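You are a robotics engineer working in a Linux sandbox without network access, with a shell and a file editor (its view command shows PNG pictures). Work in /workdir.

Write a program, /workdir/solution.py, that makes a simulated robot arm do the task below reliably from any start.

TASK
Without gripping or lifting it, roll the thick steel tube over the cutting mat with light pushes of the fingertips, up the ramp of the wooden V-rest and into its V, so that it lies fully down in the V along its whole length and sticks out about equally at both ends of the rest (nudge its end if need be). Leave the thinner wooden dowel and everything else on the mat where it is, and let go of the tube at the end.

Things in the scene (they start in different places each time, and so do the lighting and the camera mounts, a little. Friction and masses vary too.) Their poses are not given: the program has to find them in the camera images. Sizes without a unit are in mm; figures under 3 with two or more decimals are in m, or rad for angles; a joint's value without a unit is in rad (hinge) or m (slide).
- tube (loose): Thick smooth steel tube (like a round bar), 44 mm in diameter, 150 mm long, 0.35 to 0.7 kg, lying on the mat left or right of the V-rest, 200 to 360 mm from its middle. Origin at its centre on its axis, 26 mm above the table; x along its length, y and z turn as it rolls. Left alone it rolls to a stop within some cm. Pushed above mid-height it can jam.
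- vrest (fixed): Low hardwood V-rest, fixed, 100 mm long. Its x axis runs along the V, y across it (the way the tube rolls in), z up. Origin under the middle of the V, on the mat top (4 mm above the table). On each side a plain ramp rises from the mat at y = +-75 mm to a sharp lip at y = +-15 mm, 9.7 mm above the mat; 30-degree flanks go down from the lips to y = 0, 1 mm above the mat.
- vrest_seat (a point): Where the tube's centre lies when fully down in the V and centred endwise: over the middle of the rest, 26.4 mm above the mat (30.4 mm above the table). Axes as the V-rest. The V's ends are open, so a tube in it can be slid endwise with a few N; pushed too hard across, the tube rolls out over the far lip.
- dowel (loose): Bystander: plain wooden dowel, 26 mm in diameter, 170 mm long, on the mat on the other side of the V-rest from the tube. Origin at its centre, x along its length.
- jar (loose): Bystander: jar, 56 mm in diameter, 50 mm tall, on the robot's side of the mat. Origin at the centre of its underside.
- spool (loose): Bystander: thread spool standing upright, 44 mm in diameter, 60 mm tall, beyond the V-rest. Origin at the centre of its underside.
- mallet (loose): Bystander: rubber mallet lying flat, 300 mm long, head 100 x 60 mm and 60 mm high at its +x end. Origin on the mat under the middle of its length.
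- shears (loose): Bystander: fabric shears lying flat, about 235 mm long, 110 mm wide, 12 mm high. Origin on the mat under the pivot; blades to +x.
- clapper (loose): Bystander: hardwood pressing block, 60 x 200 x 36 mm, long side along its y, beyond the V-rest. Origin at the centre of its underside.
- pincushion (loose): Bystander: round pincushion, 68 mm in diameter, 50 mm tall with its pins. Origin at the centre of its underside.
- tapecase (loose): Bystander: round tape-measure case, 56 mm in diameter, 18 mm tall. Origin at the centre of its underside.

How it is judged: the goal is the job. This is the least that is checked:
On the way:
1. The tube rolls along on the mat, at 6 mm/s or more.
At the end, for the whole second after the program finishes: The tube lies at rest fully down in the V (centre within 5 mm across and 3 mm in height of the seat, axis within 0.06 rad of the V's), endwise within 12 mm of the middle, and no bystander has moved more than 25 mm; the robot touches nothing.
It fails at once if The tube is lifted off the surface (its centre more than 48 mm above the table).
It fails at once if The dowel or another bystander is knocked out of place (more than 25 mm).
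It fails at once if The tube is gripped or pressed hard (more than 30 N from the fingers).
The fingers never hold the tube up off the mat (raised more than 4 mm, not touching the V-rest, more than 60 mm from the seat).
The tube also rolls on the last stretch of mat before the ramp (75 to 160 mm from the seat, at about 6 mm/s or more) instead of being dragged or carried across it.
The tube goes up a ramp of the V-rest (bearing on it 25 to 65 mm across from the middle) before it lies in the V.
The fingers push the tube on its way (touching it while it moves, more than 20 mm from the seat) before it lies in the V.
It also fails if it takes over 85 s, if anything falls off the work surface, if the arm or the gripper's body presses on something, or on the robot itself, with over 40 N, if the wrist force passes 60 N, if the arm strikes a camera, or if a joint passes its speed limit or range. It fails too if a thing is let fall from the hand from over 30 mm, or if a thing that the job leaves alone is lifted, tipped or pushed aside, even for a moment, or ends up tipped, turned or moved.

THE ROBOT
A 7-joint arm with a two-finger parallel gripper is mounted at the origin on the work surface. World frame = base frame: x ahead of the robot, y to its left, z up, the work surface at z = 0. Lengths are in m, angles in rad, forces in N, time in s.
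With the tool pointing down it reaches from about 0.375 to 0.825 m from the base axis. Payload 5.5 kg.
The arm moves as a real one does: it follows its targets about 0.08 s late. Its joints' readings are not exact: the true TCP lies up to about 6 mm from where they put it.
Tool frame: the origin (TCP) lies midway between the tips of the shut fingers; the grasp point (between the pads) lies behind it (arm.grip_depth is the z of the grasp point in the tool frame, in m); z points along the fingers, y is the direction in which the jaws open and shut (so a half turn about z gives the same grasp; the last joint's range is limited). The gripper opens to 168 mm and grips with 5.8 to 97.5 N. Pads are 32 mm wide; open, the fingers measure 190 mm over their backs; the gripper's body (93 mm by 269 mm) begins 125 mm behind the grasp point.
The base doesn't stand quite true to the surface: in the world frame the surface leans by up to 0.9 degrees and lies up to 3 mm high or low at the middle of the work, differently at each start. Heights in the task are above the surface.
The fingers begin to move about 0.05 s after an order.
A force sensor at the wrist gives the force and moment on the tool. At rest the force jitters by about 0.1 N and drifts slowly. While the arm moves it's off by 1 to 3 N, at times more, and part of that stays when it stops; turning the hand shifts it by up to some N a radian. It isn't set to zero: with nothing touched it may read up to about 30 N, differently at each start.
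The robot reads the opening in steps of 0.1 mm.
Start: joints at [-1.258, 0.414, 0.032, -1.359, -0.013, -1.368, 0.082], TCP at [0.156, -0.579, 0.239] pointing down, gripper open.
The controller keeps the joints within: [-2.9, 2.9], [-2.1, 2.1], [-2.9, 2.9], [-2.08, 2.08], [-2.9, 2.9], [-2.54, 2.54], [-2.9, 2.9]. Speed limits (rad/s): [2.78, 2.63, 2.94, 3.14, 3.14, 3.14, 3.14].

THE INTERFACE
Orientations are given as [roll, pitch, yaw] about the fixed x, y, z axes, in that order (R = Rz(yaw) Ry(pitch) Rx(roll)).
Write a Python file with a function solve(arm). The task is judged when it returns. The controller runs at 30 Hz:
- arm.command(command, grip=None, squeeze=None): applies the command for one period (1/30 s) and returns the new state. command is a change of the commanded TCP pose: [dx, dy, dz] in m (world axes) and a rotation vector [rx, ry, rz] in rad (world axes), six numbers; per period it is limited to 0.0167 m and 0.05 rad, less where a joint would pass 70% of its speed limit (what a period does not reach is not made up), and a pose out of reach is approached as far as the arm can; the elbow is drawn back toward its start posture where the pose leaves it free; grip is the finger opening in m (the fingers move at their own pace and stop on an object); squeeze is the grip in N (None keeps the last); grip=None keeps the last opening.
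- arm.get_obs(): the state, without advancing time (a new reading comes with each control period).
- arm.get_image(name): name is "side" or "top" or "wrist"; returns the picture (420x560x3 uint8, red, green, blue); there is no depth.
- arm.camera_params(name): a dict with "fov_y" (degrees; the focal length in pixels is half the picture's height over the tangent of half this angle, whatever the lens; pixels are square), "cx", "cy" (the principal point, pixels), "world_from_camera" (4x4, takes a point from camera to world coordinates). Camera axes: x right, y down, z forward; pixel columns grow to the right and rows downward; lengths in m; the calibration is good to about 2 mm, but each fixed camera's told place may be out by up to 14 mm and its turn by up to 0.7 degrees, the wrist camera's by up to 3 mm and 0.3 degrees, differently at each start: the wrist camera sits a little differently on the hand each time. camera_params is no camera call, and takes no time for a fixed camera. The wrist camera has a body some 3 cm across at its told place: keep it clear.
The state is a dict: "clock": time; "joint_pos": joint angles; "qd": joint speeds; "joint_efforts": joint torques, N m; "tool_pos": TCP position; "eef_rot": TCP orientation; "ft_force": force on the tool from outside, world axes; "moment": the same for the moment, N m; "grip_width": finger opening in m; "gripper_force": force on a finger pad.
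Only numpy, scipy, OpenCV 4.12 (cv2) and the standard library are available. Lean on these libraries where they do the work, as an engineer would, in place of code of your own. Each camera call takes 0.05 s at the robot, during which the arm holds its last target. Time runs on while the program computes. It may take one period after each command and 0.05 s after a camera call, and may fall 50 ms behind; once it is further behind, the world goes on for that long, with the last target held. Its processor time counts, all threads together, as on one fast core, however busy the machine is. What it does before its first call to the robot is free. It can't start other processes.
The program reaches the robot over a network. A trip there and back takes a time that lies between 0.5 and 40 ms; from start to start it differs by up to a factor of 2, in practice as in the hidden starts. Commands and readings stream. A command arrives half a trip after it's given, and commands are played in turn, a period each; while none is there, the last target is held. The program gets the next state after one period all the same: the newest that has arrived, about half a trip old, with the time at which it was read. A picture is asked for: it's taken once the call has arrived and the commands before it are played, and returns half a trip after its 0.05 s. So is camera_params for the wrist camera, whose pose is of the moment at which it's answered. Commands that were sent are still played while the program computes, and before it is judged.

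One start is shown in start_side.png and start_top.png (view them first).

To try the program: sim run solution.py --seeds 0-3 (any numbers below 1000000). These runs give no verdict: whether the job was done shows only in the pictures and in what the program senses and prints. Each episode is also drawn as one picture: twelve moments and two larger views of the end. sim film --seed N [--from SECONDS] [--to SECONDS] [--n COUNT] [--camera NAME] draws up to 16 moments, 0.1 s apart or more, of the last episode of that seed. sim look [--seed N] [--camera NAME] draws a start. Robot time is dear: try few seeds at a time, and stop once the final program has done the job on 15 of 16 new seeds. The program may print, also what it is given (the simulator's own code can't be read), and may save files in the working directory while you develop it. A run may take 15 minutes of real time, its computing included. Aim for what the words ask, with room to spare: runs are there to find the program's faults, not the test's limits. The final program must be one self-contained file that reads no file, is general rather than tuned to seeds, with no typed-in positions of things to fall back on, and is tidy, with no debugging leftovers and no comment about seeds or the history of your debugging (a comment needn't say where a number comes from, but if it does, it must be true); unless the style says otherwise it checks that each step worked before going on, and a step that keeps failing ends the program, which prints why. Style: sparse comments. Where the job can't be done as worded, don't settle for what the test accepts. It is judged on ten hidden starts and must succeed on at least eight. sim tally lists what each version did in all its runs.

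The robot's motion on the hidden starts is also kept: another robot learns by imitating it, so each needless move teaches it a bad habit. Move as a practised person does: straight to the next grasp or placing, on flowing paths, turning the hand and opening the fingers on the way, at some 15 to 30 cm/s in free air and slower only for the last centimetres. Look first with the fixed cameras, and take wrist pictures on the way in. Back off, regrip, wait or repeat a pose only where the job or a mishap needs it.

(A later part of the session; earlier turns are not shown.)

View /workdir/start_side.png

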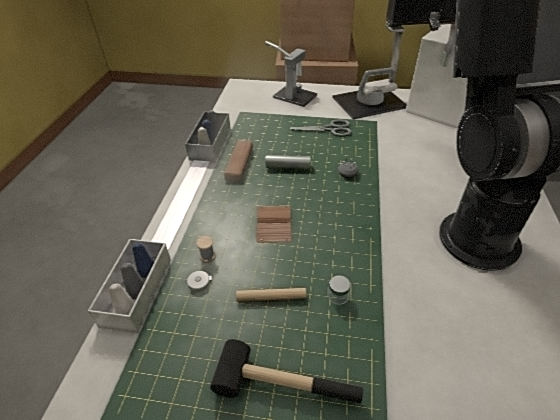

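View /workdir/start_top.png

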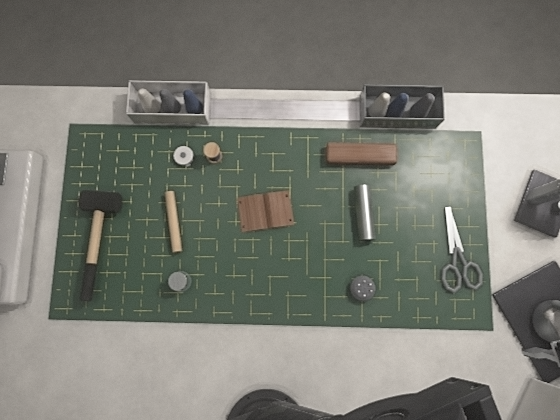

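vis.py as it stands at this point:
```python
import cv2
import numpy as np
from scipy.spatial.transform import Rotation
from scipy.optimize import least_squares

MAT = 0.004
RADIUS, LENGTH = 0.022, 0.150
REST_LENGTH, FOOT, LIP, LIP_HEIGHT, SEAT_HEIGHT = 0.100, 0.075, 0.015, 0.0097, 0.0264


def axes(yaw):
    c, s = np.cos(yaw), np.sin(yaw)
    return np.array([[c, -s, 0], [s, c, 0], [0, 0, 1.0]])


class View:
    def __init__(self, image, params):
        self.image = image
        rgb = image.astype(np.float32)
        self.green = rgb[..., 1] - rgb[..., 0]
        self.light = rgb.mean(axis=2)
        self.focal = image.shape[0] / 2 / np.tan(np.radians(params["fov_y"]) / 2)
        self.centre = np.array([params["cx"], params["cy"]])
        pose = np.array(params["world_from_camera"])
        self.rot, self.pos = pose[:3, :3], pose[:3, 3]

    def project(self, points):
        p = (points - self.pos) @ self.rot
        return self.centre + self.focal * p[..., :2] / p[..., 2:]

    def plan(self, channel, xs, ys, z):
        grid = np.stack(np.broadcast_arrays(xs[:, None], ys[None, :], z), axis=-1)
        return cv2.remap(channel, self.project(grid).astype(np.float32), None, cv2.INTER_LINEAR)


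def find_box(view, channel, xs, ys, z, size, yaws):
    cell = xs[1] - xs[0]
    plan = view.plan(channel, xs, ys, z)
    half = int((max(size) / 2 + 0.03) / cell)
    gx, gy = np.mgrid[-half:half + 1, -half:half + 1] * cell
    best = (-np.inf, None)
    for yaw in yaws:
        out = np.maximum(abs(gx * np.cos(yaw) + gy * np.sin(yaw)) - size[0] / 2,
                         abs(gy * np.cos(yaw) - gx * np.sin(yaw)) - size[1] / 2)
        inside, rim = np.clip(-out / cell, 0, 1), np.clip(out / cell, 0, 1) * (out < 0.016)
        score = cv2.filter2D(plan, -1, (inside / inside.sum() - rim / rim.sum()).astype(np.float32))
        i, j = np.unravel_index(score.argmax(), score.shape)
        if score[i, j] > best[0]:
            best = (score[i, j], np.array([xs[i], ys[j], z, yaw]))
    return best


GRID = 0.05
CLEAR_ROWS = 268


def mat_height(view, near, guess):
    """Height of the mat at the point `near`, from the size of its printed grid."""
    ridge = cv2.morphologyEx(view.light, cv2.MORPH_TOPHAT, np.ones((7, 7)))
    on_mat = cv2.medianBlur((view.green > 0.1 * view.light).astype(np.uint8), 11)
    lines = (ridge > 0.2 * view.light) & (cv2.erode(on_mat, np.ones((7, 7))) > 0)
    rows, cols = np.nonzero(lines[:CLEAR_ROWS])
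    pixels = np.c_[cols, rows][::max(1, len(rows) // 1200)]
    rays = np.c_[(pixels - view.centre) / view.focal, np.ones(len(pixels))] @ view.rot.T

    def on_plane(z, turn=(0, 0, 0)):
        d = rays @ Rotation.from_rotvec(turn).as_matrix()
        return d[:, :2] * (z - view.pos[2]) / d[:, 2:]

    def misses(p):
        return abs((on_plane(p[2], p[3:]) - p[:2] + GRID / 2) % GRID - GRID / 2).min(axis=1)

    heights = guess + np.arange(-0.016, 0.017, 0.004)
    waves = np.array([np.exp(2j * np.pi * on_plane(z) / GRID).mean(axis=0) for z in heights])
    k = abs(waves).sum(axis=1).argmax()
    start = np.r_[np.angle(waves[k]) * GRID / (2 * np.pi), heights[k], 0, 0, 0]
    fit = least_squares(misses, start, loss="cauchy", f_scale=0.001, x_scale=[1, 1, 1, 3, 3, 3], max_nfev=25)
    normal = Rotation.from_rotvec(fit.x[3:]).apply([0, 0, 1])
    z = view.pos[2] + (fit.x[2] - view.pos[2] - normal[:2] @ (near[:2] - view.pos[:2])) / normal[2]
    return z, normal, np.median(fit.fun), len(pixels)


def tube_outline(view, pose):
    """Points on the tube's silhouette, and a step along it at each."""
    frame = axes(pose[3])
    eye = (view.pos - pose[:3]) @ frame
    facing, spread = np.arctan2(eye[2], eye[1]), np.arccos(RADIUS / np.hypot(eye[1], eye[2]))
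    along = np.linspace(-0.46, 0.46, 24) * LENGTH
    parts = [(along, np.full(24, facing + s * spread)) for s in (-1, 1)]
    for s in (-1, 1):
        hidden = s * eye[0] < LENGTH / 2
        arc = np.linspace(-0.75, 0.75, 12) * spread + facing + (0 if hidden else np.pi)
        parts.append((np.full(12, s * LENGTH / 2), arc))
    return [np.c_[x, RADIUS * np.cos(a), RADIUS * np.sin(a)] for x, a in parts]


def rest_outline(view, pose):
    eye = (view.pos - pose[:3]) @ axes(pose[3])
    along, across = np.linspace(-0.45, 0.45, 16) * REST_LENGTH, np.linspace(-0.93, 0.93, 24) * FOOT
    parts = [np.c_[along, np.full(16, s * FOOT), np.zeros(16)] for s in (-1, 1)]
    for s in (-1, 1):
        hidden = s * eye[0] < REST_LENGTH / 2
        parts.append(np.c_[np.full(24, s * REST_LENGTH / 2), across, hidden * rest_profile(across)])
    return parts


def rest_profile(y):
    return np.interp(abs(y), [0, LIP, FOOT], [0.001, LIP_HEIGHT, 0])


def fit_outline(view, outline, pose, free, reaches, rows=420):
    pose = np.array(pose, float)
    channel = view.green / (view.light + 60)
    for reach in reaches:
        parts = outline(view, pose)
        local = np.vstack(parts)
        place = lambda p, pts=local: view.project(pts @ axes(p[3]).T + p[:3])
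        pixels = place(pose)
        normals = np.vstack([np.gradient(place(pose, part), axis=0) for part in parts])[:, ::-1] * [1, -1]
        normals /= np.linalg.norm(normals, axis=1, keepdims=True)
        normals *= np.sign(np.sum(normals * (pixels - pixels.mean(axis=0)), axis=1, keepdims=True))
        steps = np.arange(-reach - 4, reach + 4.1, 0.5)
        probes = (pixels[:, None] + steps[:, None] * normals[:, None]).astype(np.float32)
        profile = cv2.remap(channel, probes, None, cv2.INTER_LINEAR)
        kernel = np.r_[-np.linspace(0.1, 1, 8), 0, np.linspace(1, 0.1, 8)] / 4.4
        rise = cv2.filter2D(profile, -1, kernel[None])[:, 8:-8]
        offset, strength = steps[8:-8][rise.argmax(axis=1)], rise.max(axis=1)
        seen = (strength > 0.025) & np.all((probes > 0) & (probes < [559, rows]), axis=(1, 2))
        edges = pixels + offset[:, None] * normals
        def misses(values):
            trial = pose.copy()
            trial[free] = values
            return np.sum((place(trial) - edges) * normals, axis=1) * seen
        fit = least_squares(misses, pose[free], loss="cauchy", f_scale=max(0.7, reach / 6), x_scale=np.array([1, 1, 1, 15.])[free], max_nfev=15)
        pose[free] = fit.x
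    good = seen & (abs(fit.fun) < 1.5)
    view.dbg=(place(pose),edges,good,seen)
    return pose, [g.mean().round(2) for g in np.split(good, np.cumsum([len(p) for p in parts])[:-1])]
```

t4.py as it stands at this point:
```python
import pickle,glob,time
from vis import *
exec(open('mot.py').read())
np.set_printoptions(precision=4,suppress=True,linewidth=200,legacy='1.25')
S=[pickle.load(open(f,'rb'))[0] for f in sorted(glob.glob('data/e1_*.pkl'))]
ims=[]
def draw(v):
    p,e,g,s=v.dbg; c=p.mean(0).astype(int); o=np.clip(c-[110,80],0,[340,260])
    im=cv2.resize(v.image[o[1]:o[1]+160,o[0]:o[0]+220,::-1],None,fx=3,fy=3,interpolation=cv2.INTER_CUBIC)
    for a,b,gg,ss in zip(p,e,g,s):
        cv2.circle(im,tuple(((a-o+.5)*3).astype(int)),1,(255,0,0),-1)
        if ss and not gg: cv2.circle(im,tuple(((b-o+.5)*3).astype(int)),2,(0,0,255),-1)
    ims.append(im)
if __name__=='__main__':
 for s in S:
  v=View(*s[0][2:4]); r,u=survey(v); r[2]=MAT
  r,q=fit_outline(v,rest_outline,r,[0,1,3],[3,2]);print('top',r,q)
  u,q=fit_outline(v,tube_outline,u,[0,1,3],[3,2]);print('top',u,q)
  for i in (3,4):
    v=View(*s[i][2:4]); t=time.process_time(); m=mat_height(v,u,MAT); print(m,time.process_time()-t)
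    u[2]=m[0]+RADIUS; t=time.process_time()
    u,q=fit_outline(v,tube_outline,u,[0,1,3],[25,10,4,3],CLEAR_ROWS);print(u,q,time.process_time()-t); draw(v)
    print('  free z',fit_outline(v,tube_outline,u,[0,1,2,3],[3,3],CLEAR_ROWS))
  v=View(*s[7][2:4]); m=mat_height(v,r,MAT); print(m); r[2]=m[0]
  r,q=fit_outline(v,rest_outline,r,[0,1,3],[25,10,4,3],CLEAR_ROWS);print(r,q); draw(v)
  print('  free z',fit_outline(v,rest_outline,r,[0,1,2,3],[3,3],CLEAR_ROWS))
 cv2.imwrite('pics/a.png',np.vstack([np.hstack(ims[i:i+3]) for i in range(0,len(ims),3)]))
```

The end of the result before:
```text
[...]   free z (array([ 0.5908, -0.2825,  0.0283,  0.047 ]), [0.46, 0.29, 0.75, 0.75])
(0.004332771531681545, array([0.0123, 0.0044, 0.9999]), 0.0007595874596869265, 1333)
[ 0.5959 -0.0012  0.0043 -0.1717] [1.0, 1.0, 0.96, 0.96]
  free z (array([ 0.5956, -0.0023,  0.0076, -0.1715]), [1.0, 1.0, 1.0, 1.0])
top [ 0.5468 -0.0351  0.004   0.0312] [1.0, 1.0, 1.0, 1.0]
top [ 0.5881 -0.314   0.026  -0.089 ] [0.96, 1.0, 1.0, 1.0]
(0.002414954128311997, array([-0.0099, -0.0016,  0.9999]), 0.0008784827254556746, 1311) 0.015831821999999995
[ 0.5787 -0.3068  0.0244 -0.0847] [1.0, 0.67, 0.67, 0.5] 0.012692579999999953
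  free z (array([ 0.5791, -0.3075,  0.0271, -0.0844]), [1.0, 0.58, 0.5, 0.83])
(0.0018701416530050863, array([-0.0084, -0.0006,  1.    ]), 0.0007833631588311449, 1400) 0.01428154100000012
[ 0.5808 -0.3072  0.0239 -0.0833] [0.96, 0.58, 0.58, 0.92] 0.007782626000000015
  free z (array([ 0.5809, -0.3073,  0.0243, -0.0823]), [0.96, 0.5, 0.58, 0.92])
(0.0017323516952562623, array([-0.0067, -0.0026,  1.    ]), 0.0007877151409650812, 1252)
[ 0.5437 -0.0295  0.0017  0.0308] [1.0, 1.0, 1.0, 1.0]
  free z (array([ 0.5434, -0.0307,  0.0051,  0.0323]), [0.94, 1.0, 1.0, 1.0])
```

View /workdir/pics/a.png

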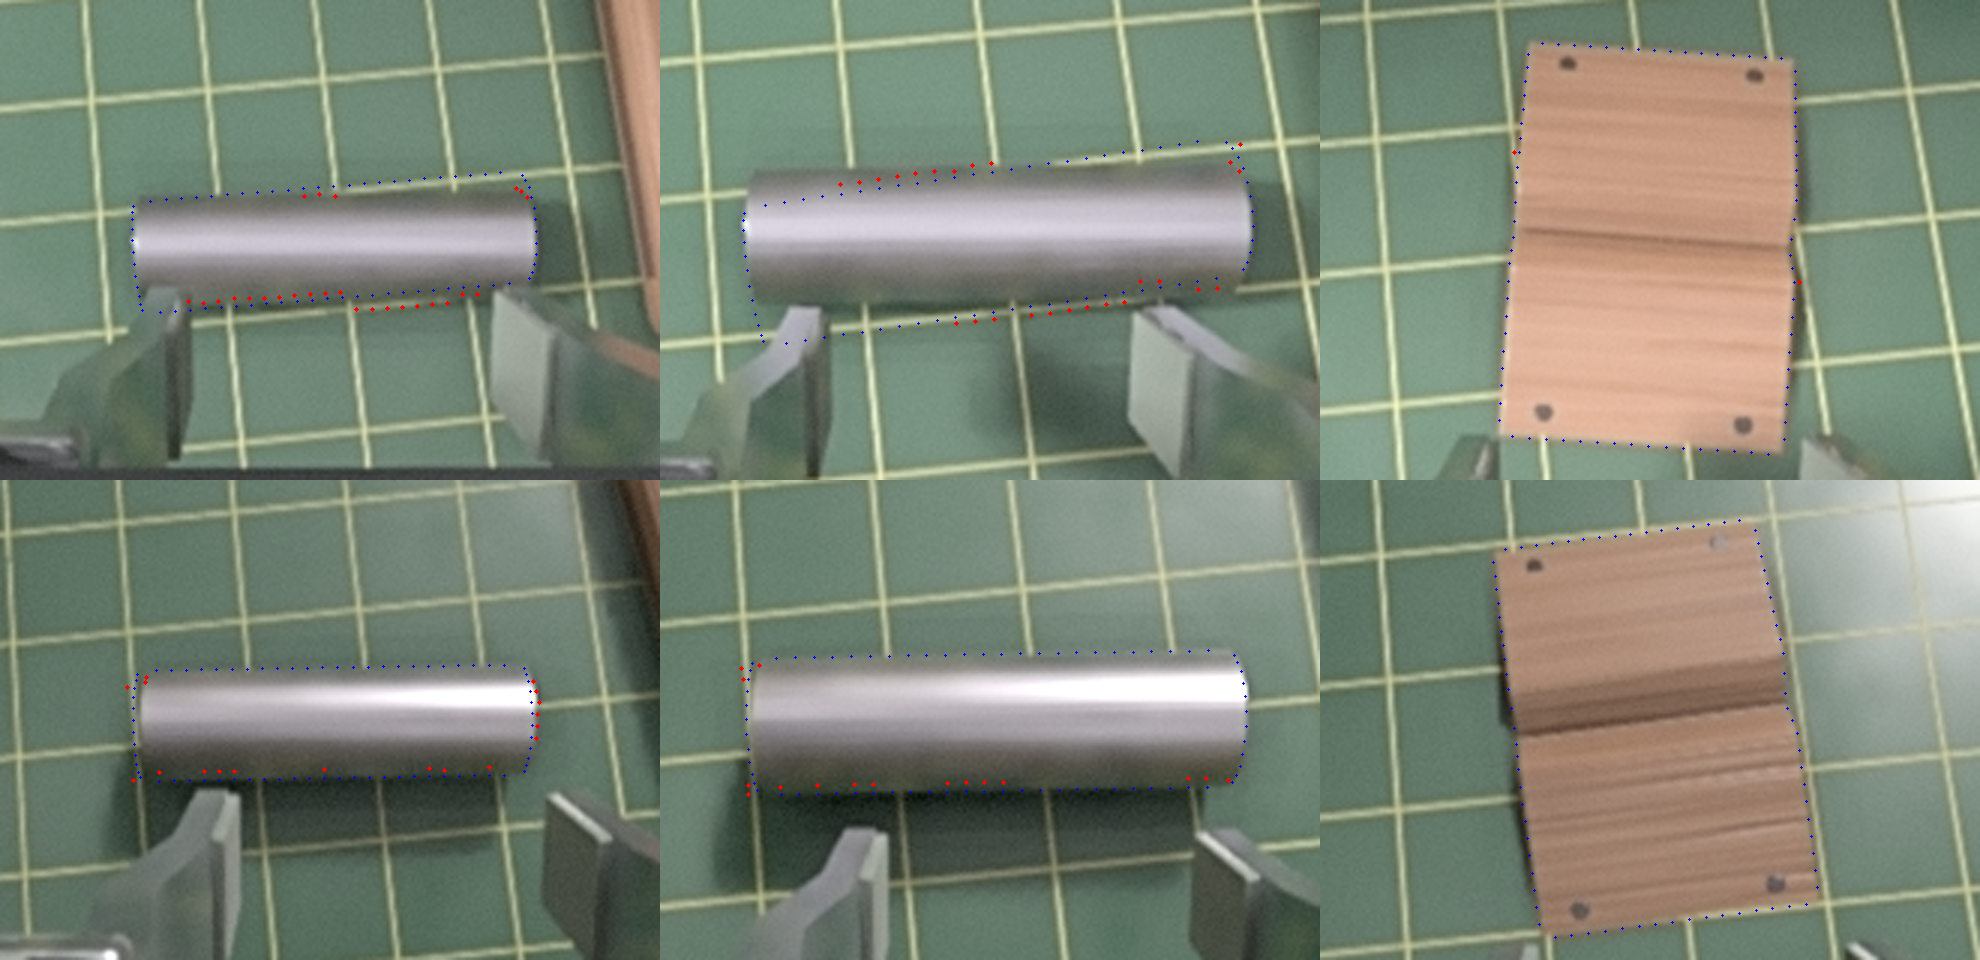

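```bash
cd /workdir; python3 - <<'E'
import re
s=open('vis.py').read()
s=s.replace('''        self.light = rgb.mean(axis=2)
''','''        self.light = rgb.mean(axis=2)
        self.matness = rgb @ np.float32([-0.6, 1, -0.4]) / (self.light + 60)
''').replace("    channel = view.green / (view.light + 60)\n","    channel = view.matness\n")
open('vis.py','w').write(s)
E
python3 t4.py; python3 - <<'E'
import pickle,glob
from vis import *
S=[pickle.load(open(f,'rb'))[0] for f in sorted(glob.glob('/workdir/data/e1_*.pkl'))]
im=np.hstack([cv2.applyColorMap(np.clip(100+View(*s[4][2:4]).matness*900,0,255).astype(np.uint8),cv2.COLORMAP_JET)[:280] for s in S])
a=cv2.imread('pics/a.png'); im=cv2.resize(im,(a.shape[1],495))
cv2.imwrite('pics/a.png',np.vstack([a,im]))
E
```

View /workdir/pics/a.png

```text
top [ 0.5869  0.0027  0.004  -0.1829] [1.0, 1.0, 1.0, 1.0]
top [ 0.5819 -0.2749  0.026  -0.0554] [0.79, 0.83, 1.0, 0.92]
(0.0053644954595885586, array([0.0131, 0.0045, 0.9999]), 0.0008759669451875729, 1242) 0.015971402999999995
[ 0.5906 -0.2772  0.0274 -0.0181] [0.71, 0.54, 0.83, 0.67] 0.010940877999999987
  free z (array([ 0.5908, -0.2767,  0.0258, -0.0182]), [0.71, 0.58, 0.92, 0.67])
(0.005386353588753834, array([0.012 , 0.004 , 0.9999]), 0.000722498270375245, 1219) 0.015284211999999853
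[ 0.5911 -0.2783  0.0274 -0.0388] [0.67, 0.33, 0.83, 0.75] 0.00961575800000003
  free z (array([ 0.5913, -0.278 ,  0.0268, -0.0345]), [0.54, 0.38, 0.83, 0.67])
(0.004335556131407237, array([0.0123, 0.0044, 0.9999]), 0.0007595874596869265, 1333)
[ 0.5958 -0.0012  0.0043 -0.1713] [1.0, 1.0, 1.0, 0.88]
  free z (array([ 0.5956, -0.0021,  0.0071, -0.1698]), [1.0, 1.0, 1.0, 1.0])
top [ 0.5469 -0.0352  0.004   0.0327] [1.0, 1.0, 1.0, 1.0]
top [ 0.5884 -0.3144  0.026  -0.0983] [1.0, 1.0, 1.0, 0.83]
(0.002417299603916734, array([-0.0099, -0.0016,  0.9999]), 0.0008784827254556746, 1311) 0.015216372000000034
[ 0.5807 -0.3072  0.0244 -0.092 ] [1.0, 0.38, 0.75, 0.75] 0.008449816999999804
  free z (array([ 0.5812, -0.3064,  0.0208, -0.0915]), [1.0, 0.29, 0.58, 0.92])
(0.0018864351819504188, array([-0.0084, -0.0006,  1.    ]), 0.0007833631588311449, 1400) 0.013970210999999955
[ 0.5814 -0.3077  0.0239 -0.0899] [0.96, 0.08, 0.83, 0.75] 0.007917305999999957
  free z (array([ 0.5816, -0.3074,  0.0229, -0.0869]), [1.0, 0.17, 0.83, 0.83])
(0.0017326413000636198, array([-0.0067, -0.0026,  1.    ]), 0.0007877151409650812, 1252)
[ 0.5437 -0.0298  0.0017  0.0295] [1.0, 1.0, 1.0, 1.0]
  free z (array([ 0.5435, -0.0302,  0.0031,  0.0278]), [1.0, 1.0, 1.0, 1.0])
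```

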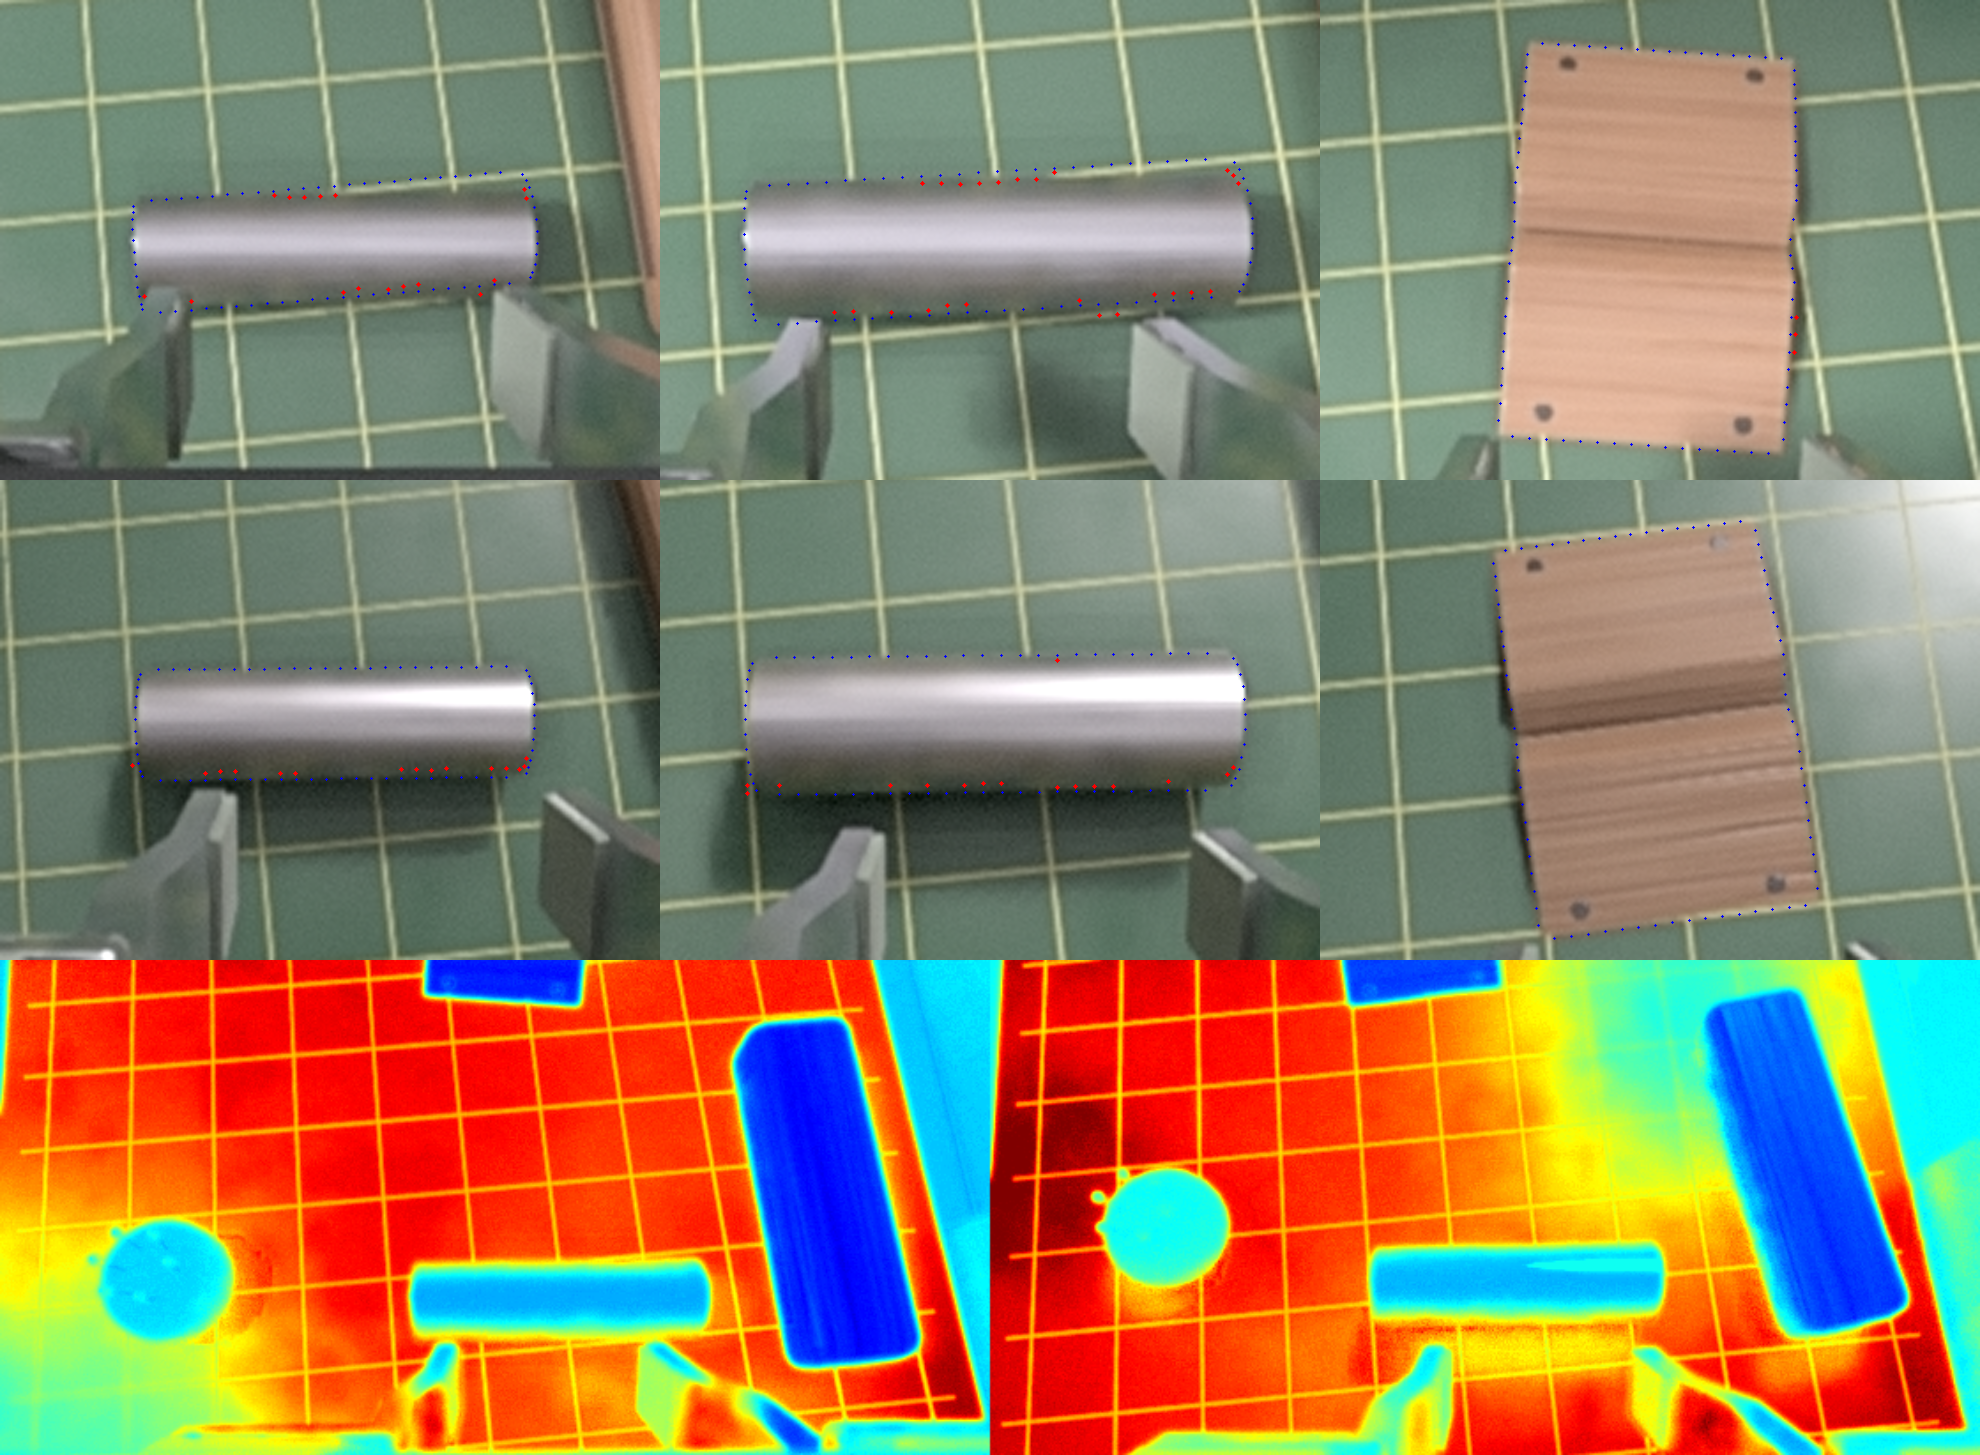

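```bash
cd /workdir; python3 - <<'E'
s=open('vis.py').read()
s=s.replace('''        self.matness = rgb @ np.float32([-0.6, 1, -0.4]) / (self.light + 60)
''','''        matness = rgb @ np.float32([-0.5, 1, -0.5]) / (self.light + 60)
        self.matness = cv2.morphologyEx(cv2.blur(matness, (3, 3)), cv2.MORPH_CLOSE, np.ones((7, 7)))
''')
open('vis.py','w').write(s)
E
python3 t4.py
```

View /workdir/pics/a.png

```text
top [ 0.5868  0.0025  0.004  -0.1739] [1.0, 1.0, 1.0, 1.0]
top [ 0.5828 -0.277   0.026  -0.0985] [1.0, 0.33, 1.0, 0.67]
(0.005362598158920262, array([0.0131, 0.0045, 0.9999]), 0.0008759669451875729, 1242) 0.01577995199999993
[ 0.5908 -0.2765  0.0274 -0.0072] [0.29, 0.88, 0.92, 0.67] 0.009282057000000066
  free z (array([ 0.5907, -0.2765,  0.0277, -0.0057]), [0.29, 0.88, 0.92, 0.67])
(0.005381528757735787, array([0.012 , 0.004 , 0.9999]), 0.000722498270375245, 1219) 0.015373091000000061
[ 0.5908 -0.2809  0.0274 -0.0877] [0.75, 0.0, 0.83, 0.75] 0.008918185999999828
  free z (array([ 0.5909, -0.2805,  0.0262, -0.0856]), [0.71, 0.0, 0.83, 0.83])
(0.004337382334843154, array([0.0123, 0.0044, 0.9999]), 0.0007595874596869265, 1333)
[ 0.5959 -0.0012  0.0043 -0.1706] [1.0, 1.0, 1.0, 1.0]
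  free z (array([ 0.5957, -0.0019,  0.0066, -0.1689]), [1.0, 1.0, 1.0, 1.0])
top [ 0.5468 -0.0353  0.004   0.0307] [1.0, 1.0, 1.0, 1.0]
top [ 0.5881 -0.3144  0.026  -0.1043] [1.0, 0.96, 1.0, 0.83]
(0.0024149737415263828, array([-0.0099, -0.0016,  0.9999]), 0.0008784827254556746, 1311) 0.015550602000000024
[ 0.5809 -0.3077  0.0244 -0.0867] [1.0, 0.0, 0.75, 0.75] 0.009433856999999879
  free z (array([ 0.581 , -0.3072,  0.0227, -0.086 ]), [1.0, 0.04, 0.75, 0.92])
(0.0018879381337066903, array([-0.0084, -0.0006,  1.    ]), 0.0007833631588311449, 1400) 0.01515051199999995
[ 0.5818 -0.3082  0.0239 -0.0901] [1.0, 0.0, 0.83, 0.67] 0.009495366999999977
  free z (array([ 0.5818, -0.308 ,  0.0233, -0.0891]), [1.0, 0.0, 0.83, 0.75])
(0.0017316707016533095, array([-0.0067, -0.0026,  1.    ]), 0.0007877151409650812, 1252)
[ 0.5437 -0.0298  0.0017  0.0279] [1.0, 1.0, 1.0, 1.0]
  free z (array([ 0.5436, -0.0298,  0.0021,  0.0278]), [1.0, 0.94, 1.0, 1.0])
```

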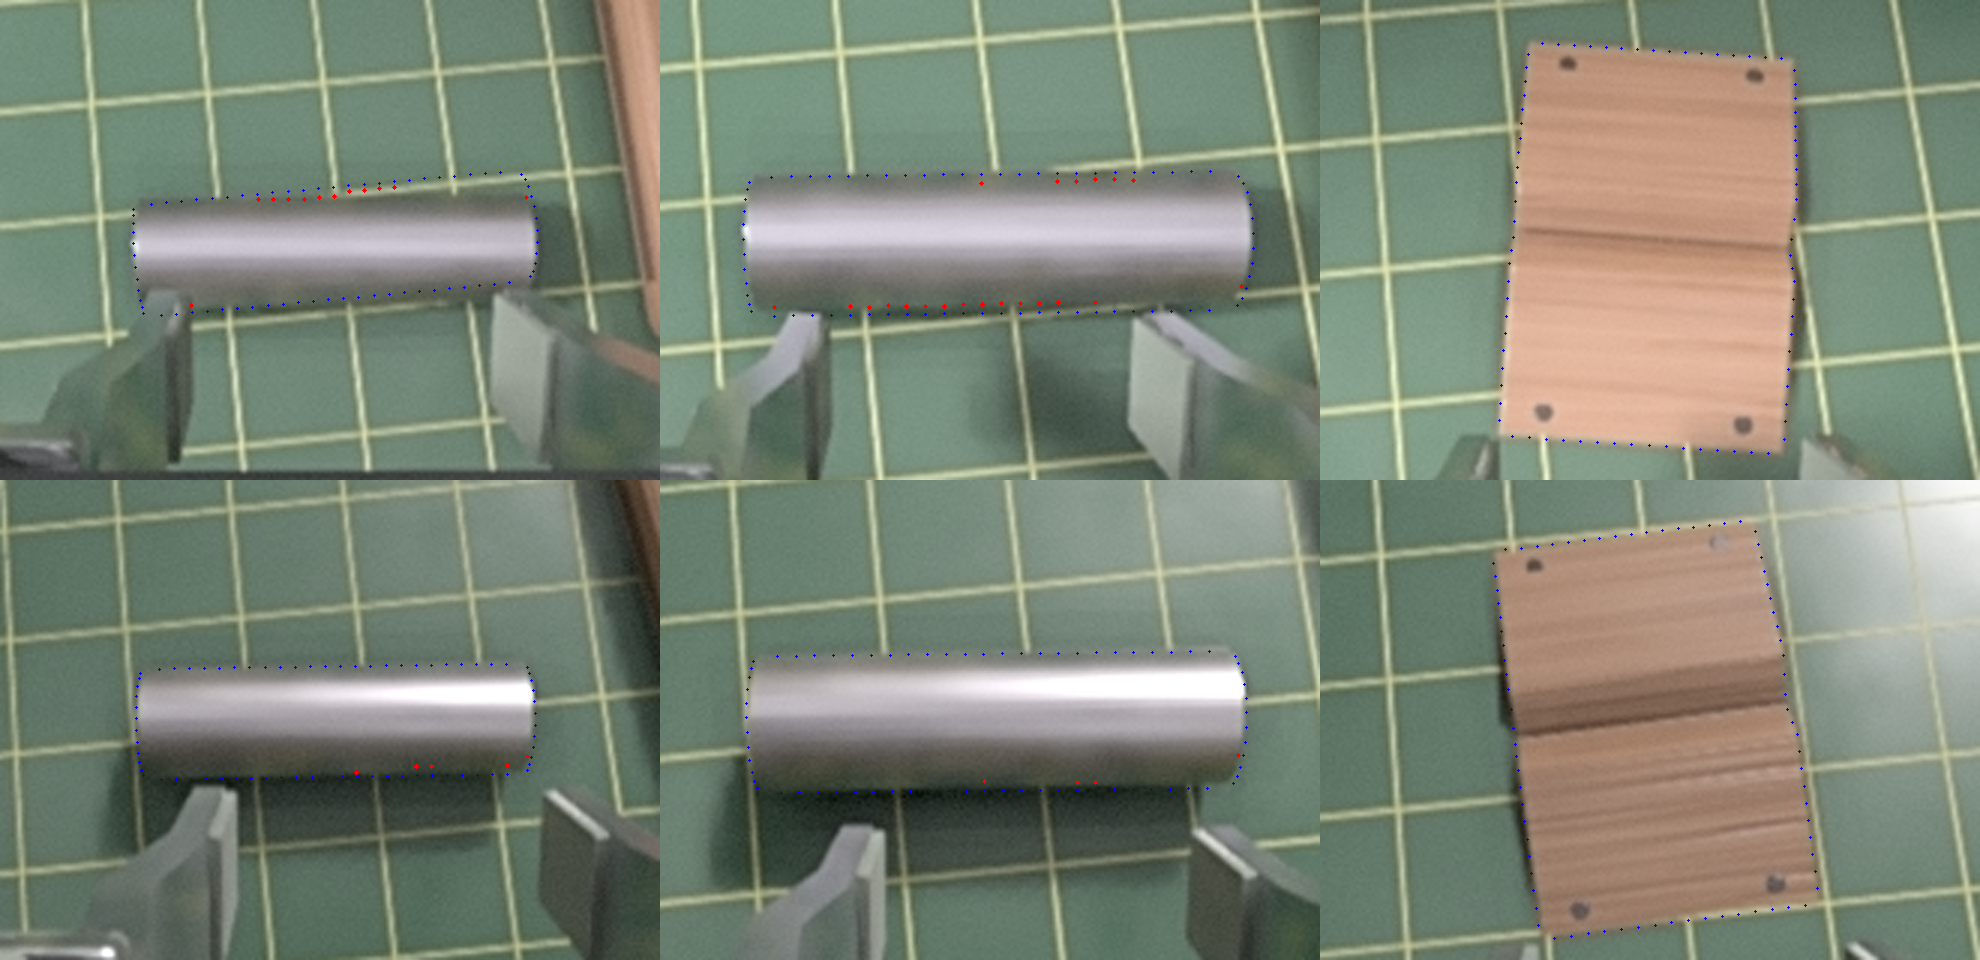

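```bash
cd /workdir; python3 - <<'E'
s=open('vis.py').read()
s=s.replace('''        matness = rgb @ np.float32([-0.5, 1, -0.5]) / (self.light + 60)
        self.matness = cv2.morphologyEx(cv2.blur(matness, (3, 3)), cv2.MORPH_CLOSE, np.ones((7, 7)))
''','''        self.matness = cv2.GaussianBlur(rgb @ np.float32([-0.55, 1, -0.45]) / (self.light + 60), (3, 3), 0.7)
''')
a=s.index("        steps = np.arange(-reach"); b=s.index("        seen = ")
s=s[:a]+'''        steps = np.arange(-reach, reach + 0.1, 0.25)
        probes = (pixels[:, None] + steps[:, None] * normals[:, None]).astype(np.float32)
        profile = cv2.remap(channel, probes, None, cv2.INTER_LINEAR)
        inner = profile[:, :4].mean(axis=1)
        strength = profile.max(axis=1) - inner
        offset = steps[np.argmax(profile > (inner + level * strength)[:, None], axis=1)]
'''+s[b:]
s=s.replace("reaches, rows=420):","reaches, rows=420):\n    level = 0.35 if outline is tube_outline else 0.5").replace("facing + s * spread))","facing + s * 0.76 * spread))").replace("-0.75, 0.75, 12","-0.55, 0.55, 12")
open('vis.py','w').write(s)
E
sed -i 's/\[25,10,4,3\]/[20,10,7,7]/g; s/\[3,3\]/[7,7]/g; s/\[3,2\]/[4,4]/g' t4.py; python3 t4.py
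```

View /workdir/pics/a.png

```text
top [ 0.5868  0.0026  0.004  -0.1785] [1.0, 1.0, 1.0, 1.0]
top [ 0.5841 -0.278   0.026  -0.0975] [1.0, 0.21, 1.0, 0.33]
(0.00535050486610561, array([0.0131, 0.0045, 0.9999]), 0.0008759669451875729, 1242) 0.015218292000000133
[ 0.5908 -0.2762  0.0274  0.0001] [0.29, 0.46, 1.0, 0.58] 0.011363159000000067
  free z (array([ 0.591 , -0.2755,  0.022 , -0.0067]), [0.29, 0.42, 1.0, 0.75])
(0.005380358400194629, array([0.012 , 0.004 , 0.9999]), 0.000722498270375245, 1219) 0.014985291000000123
[ 0.5915 -0.2767  0.0274 -0.0081] [0.21, 0.46, 0.83, 0.58] 0.009365226999999976
  free z (array([ 0.5914, -0.2756,  0.0223, -0.0148]), [0.25, 0.46, 1.0, 0.33])
(0.004337477564502978, array([0.0123, 0.0044, 0.9999]), 0.0007595874596869265, 1333)
[ 0.5959 -0.0012  0.0043 -0.1702] [1.0, 1.0, 1.0, 1.0]
  free z (array([ 0.5956, -0.0021,  0.0072, -0.1691]), [1.0, 1.0, 1.0, 1.0])
top [ 0.547  -0.0353  0.004   0.0316] [1.0, 1.0, 1.0, 1.0]
top [ 0.5892 -0.3145  0.026  -0.1057] [1.0, 1.0, 1.0, 0.83]
(0.0024251960791463745, array([-0.0099, -0.0016,  0.9999]), 0.0008784827254556746, 1311) 0.014963481999999972
[ 0.5814 -0.303   0.0244 -0.0211] [0.25, 0.38, 0.92, 0.67] 0.012182558999999982
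  free z (array([ 0.5815, -0.3022,  0.0188, -0.0278]), [0.25, 0.38, 0.92, 0.83])
(0.0018945155882392206, array([-0.0084, -0.0006,  1.    ]), 0.0007833631588311449, 1400) 0.013686429999999916
[ 0.582  -0.3075  0.0239 -0.0848] [1.0, 0.0, 1.0, 0.67] 0.009670848000000065
  free z (array([ 0.582 , -0.3063,  0.0201, -0.0853]), [1.0, 0.0, 1.0, 0.83])
(0.0017331997988811465, array([-0.0067, -0.0026,  1.    ]), 0.0007877151409650812, 1252)
[ 0.5437 -0.0296  0.0017  0.0305] [1.0, 1.0, 1.0, 1.0]
  free z (array([ 0.5436, -0.0302,  0.0035,  0.0306]), [1.0, 1.0, 1.0, 1.0])
```

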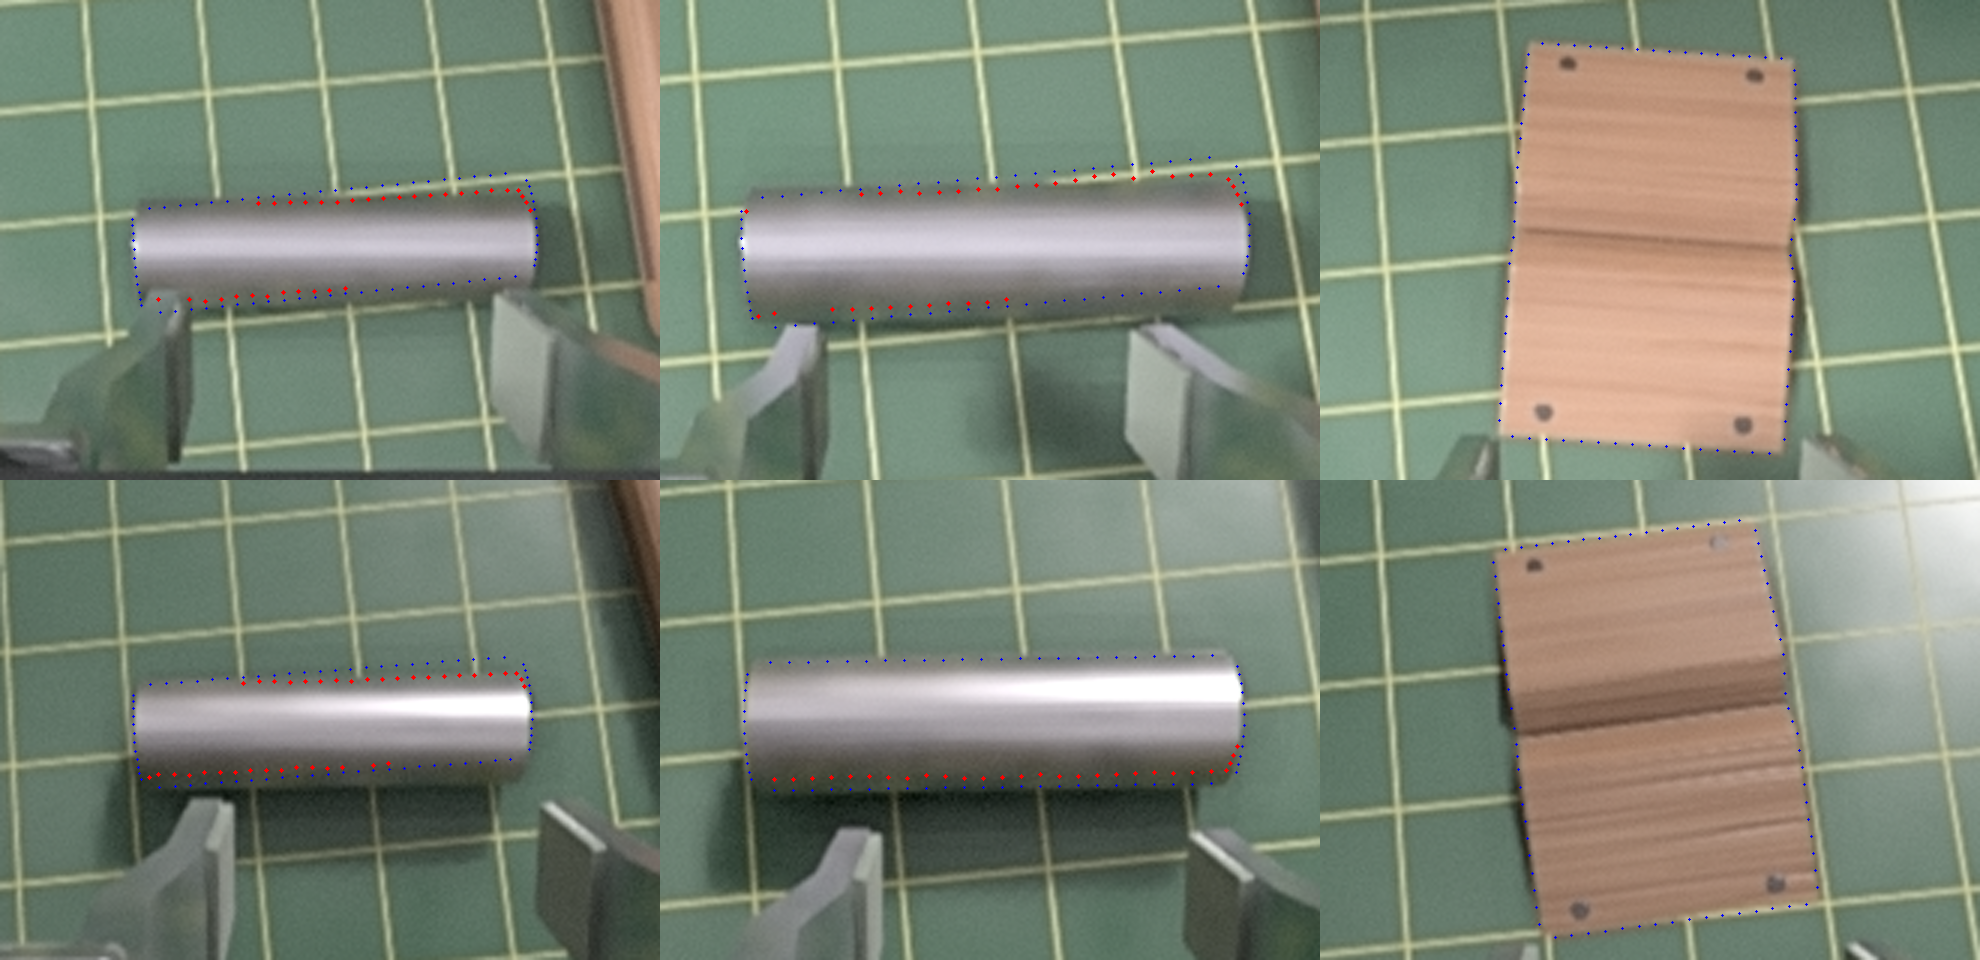

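```bash
cd /workdir; python3 - <<'E'
s=open('vis.py').read()
s=s.replace("facing + s * 0.76 * spread))","facing + s * 0.72 * spread))").replace("-0.55, 0.55, 12","-0.45, 0.45, 12")
a=s.index("        def misses(values)"); b=s.index("    good = seen")
s=s[:a]+'''        first_pair = np.arange(len(local)) < 2 * len(parts[0])
        def misses(v):
            trial = [v[0], v[1], pose[2], v[2]]
            return (np.sum((place(trial) - edges) * normals, axis=1) - np.where(first_pair, v[3], v[4])) * seen
        fit = least_squares(misses, [*pose[[0,1,3]], 0, 0], loss="soft_l1", f_scale=0.5, x_scale=[1, 1, 15, 1000, 1000], max_nfev=15)
        pose[[0,1,3]] = fit.x[:3]
    view.inset=fit.x[3:]
'''+s[b:]
open('vis.py','w').write(s)
E
sed -i '/free z/d; s/print(u,q,/print(u,q,v.inset,/' t4.py; python3 t4.py
```

```text
top [ 0.5868  0.0026  0.004  -0.1791] [1.0, 1.0, 1.0, 1.0]
top [ 0.5821 -0.2753  0.026  -0.0928] [1.0, 1.0, 1.0, 1.0]
(0.0053648810437664785, array([0.0131, 0.0045, 0.9999]), 0.0008759669451875729, 1242) 0.013800890999999815
[ 0.5905 -0.2779  0.0274 -0.0901] [1.0, 0.83, 1.0, 1.0] [2.4417 0.6151] 0.012357139999999989
(0.005389948547472434, array([0.012 , 0.004 , 0.9999]), 0.000722498270375245, 1219) 0.014363880999999967
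[ 0.5912 -0.278   0.0274 -0.088 ] [1.0, 0.96, 1.0, 1.0] [2.561  0.6856] 0.011044778000000033
(0.004336917820410291, array([0.0123, 0.0044, 0.9999]), 0.0007595874596869265, 1333)
[ 0.596  -0.0012  0.0043 -0.1694] [1.0, 1.0, 1.0, 1.0]
top [ 0.547  -0.0353  0.004   0.0323] [1.0, 1.0, 1.0, 1.0]
top [ 0.588  -0.3142  0.026  -0.1006] [1.0, 1.0, 1.0, 1.0]
(0.002413913452170624, array([-0.0099, -0.0016,  0.9999]), 0.0008784827254556746, 1311) 0.0144507009999999
[ 0.5812 -0.304   0.0244 -0.0883] [1.0, 1.0, 1.0, 1.0] [2.3684 0.635 ] 0.013429800000000158
(0.0018929700800969784, array([-0.0084, -0.0006,  1.    ]), 0.0007833631588311449, 1400) 0.01309866000000004
[ 0.5821 -0.3048  0.0239 -0.0905] [1.0, 1.0, 1.0, 1.0] [2.3682 0.731 ] 0.011975129000000084
(0.0017331960567634197, array([-0.0067, -0.0026,  1.    ]), 0.0007877151409650812, 1252)
[ 0.5437 -0.0296  0.0017  0.0288] [1.0, 1.0, 1.0, 1.0]
```

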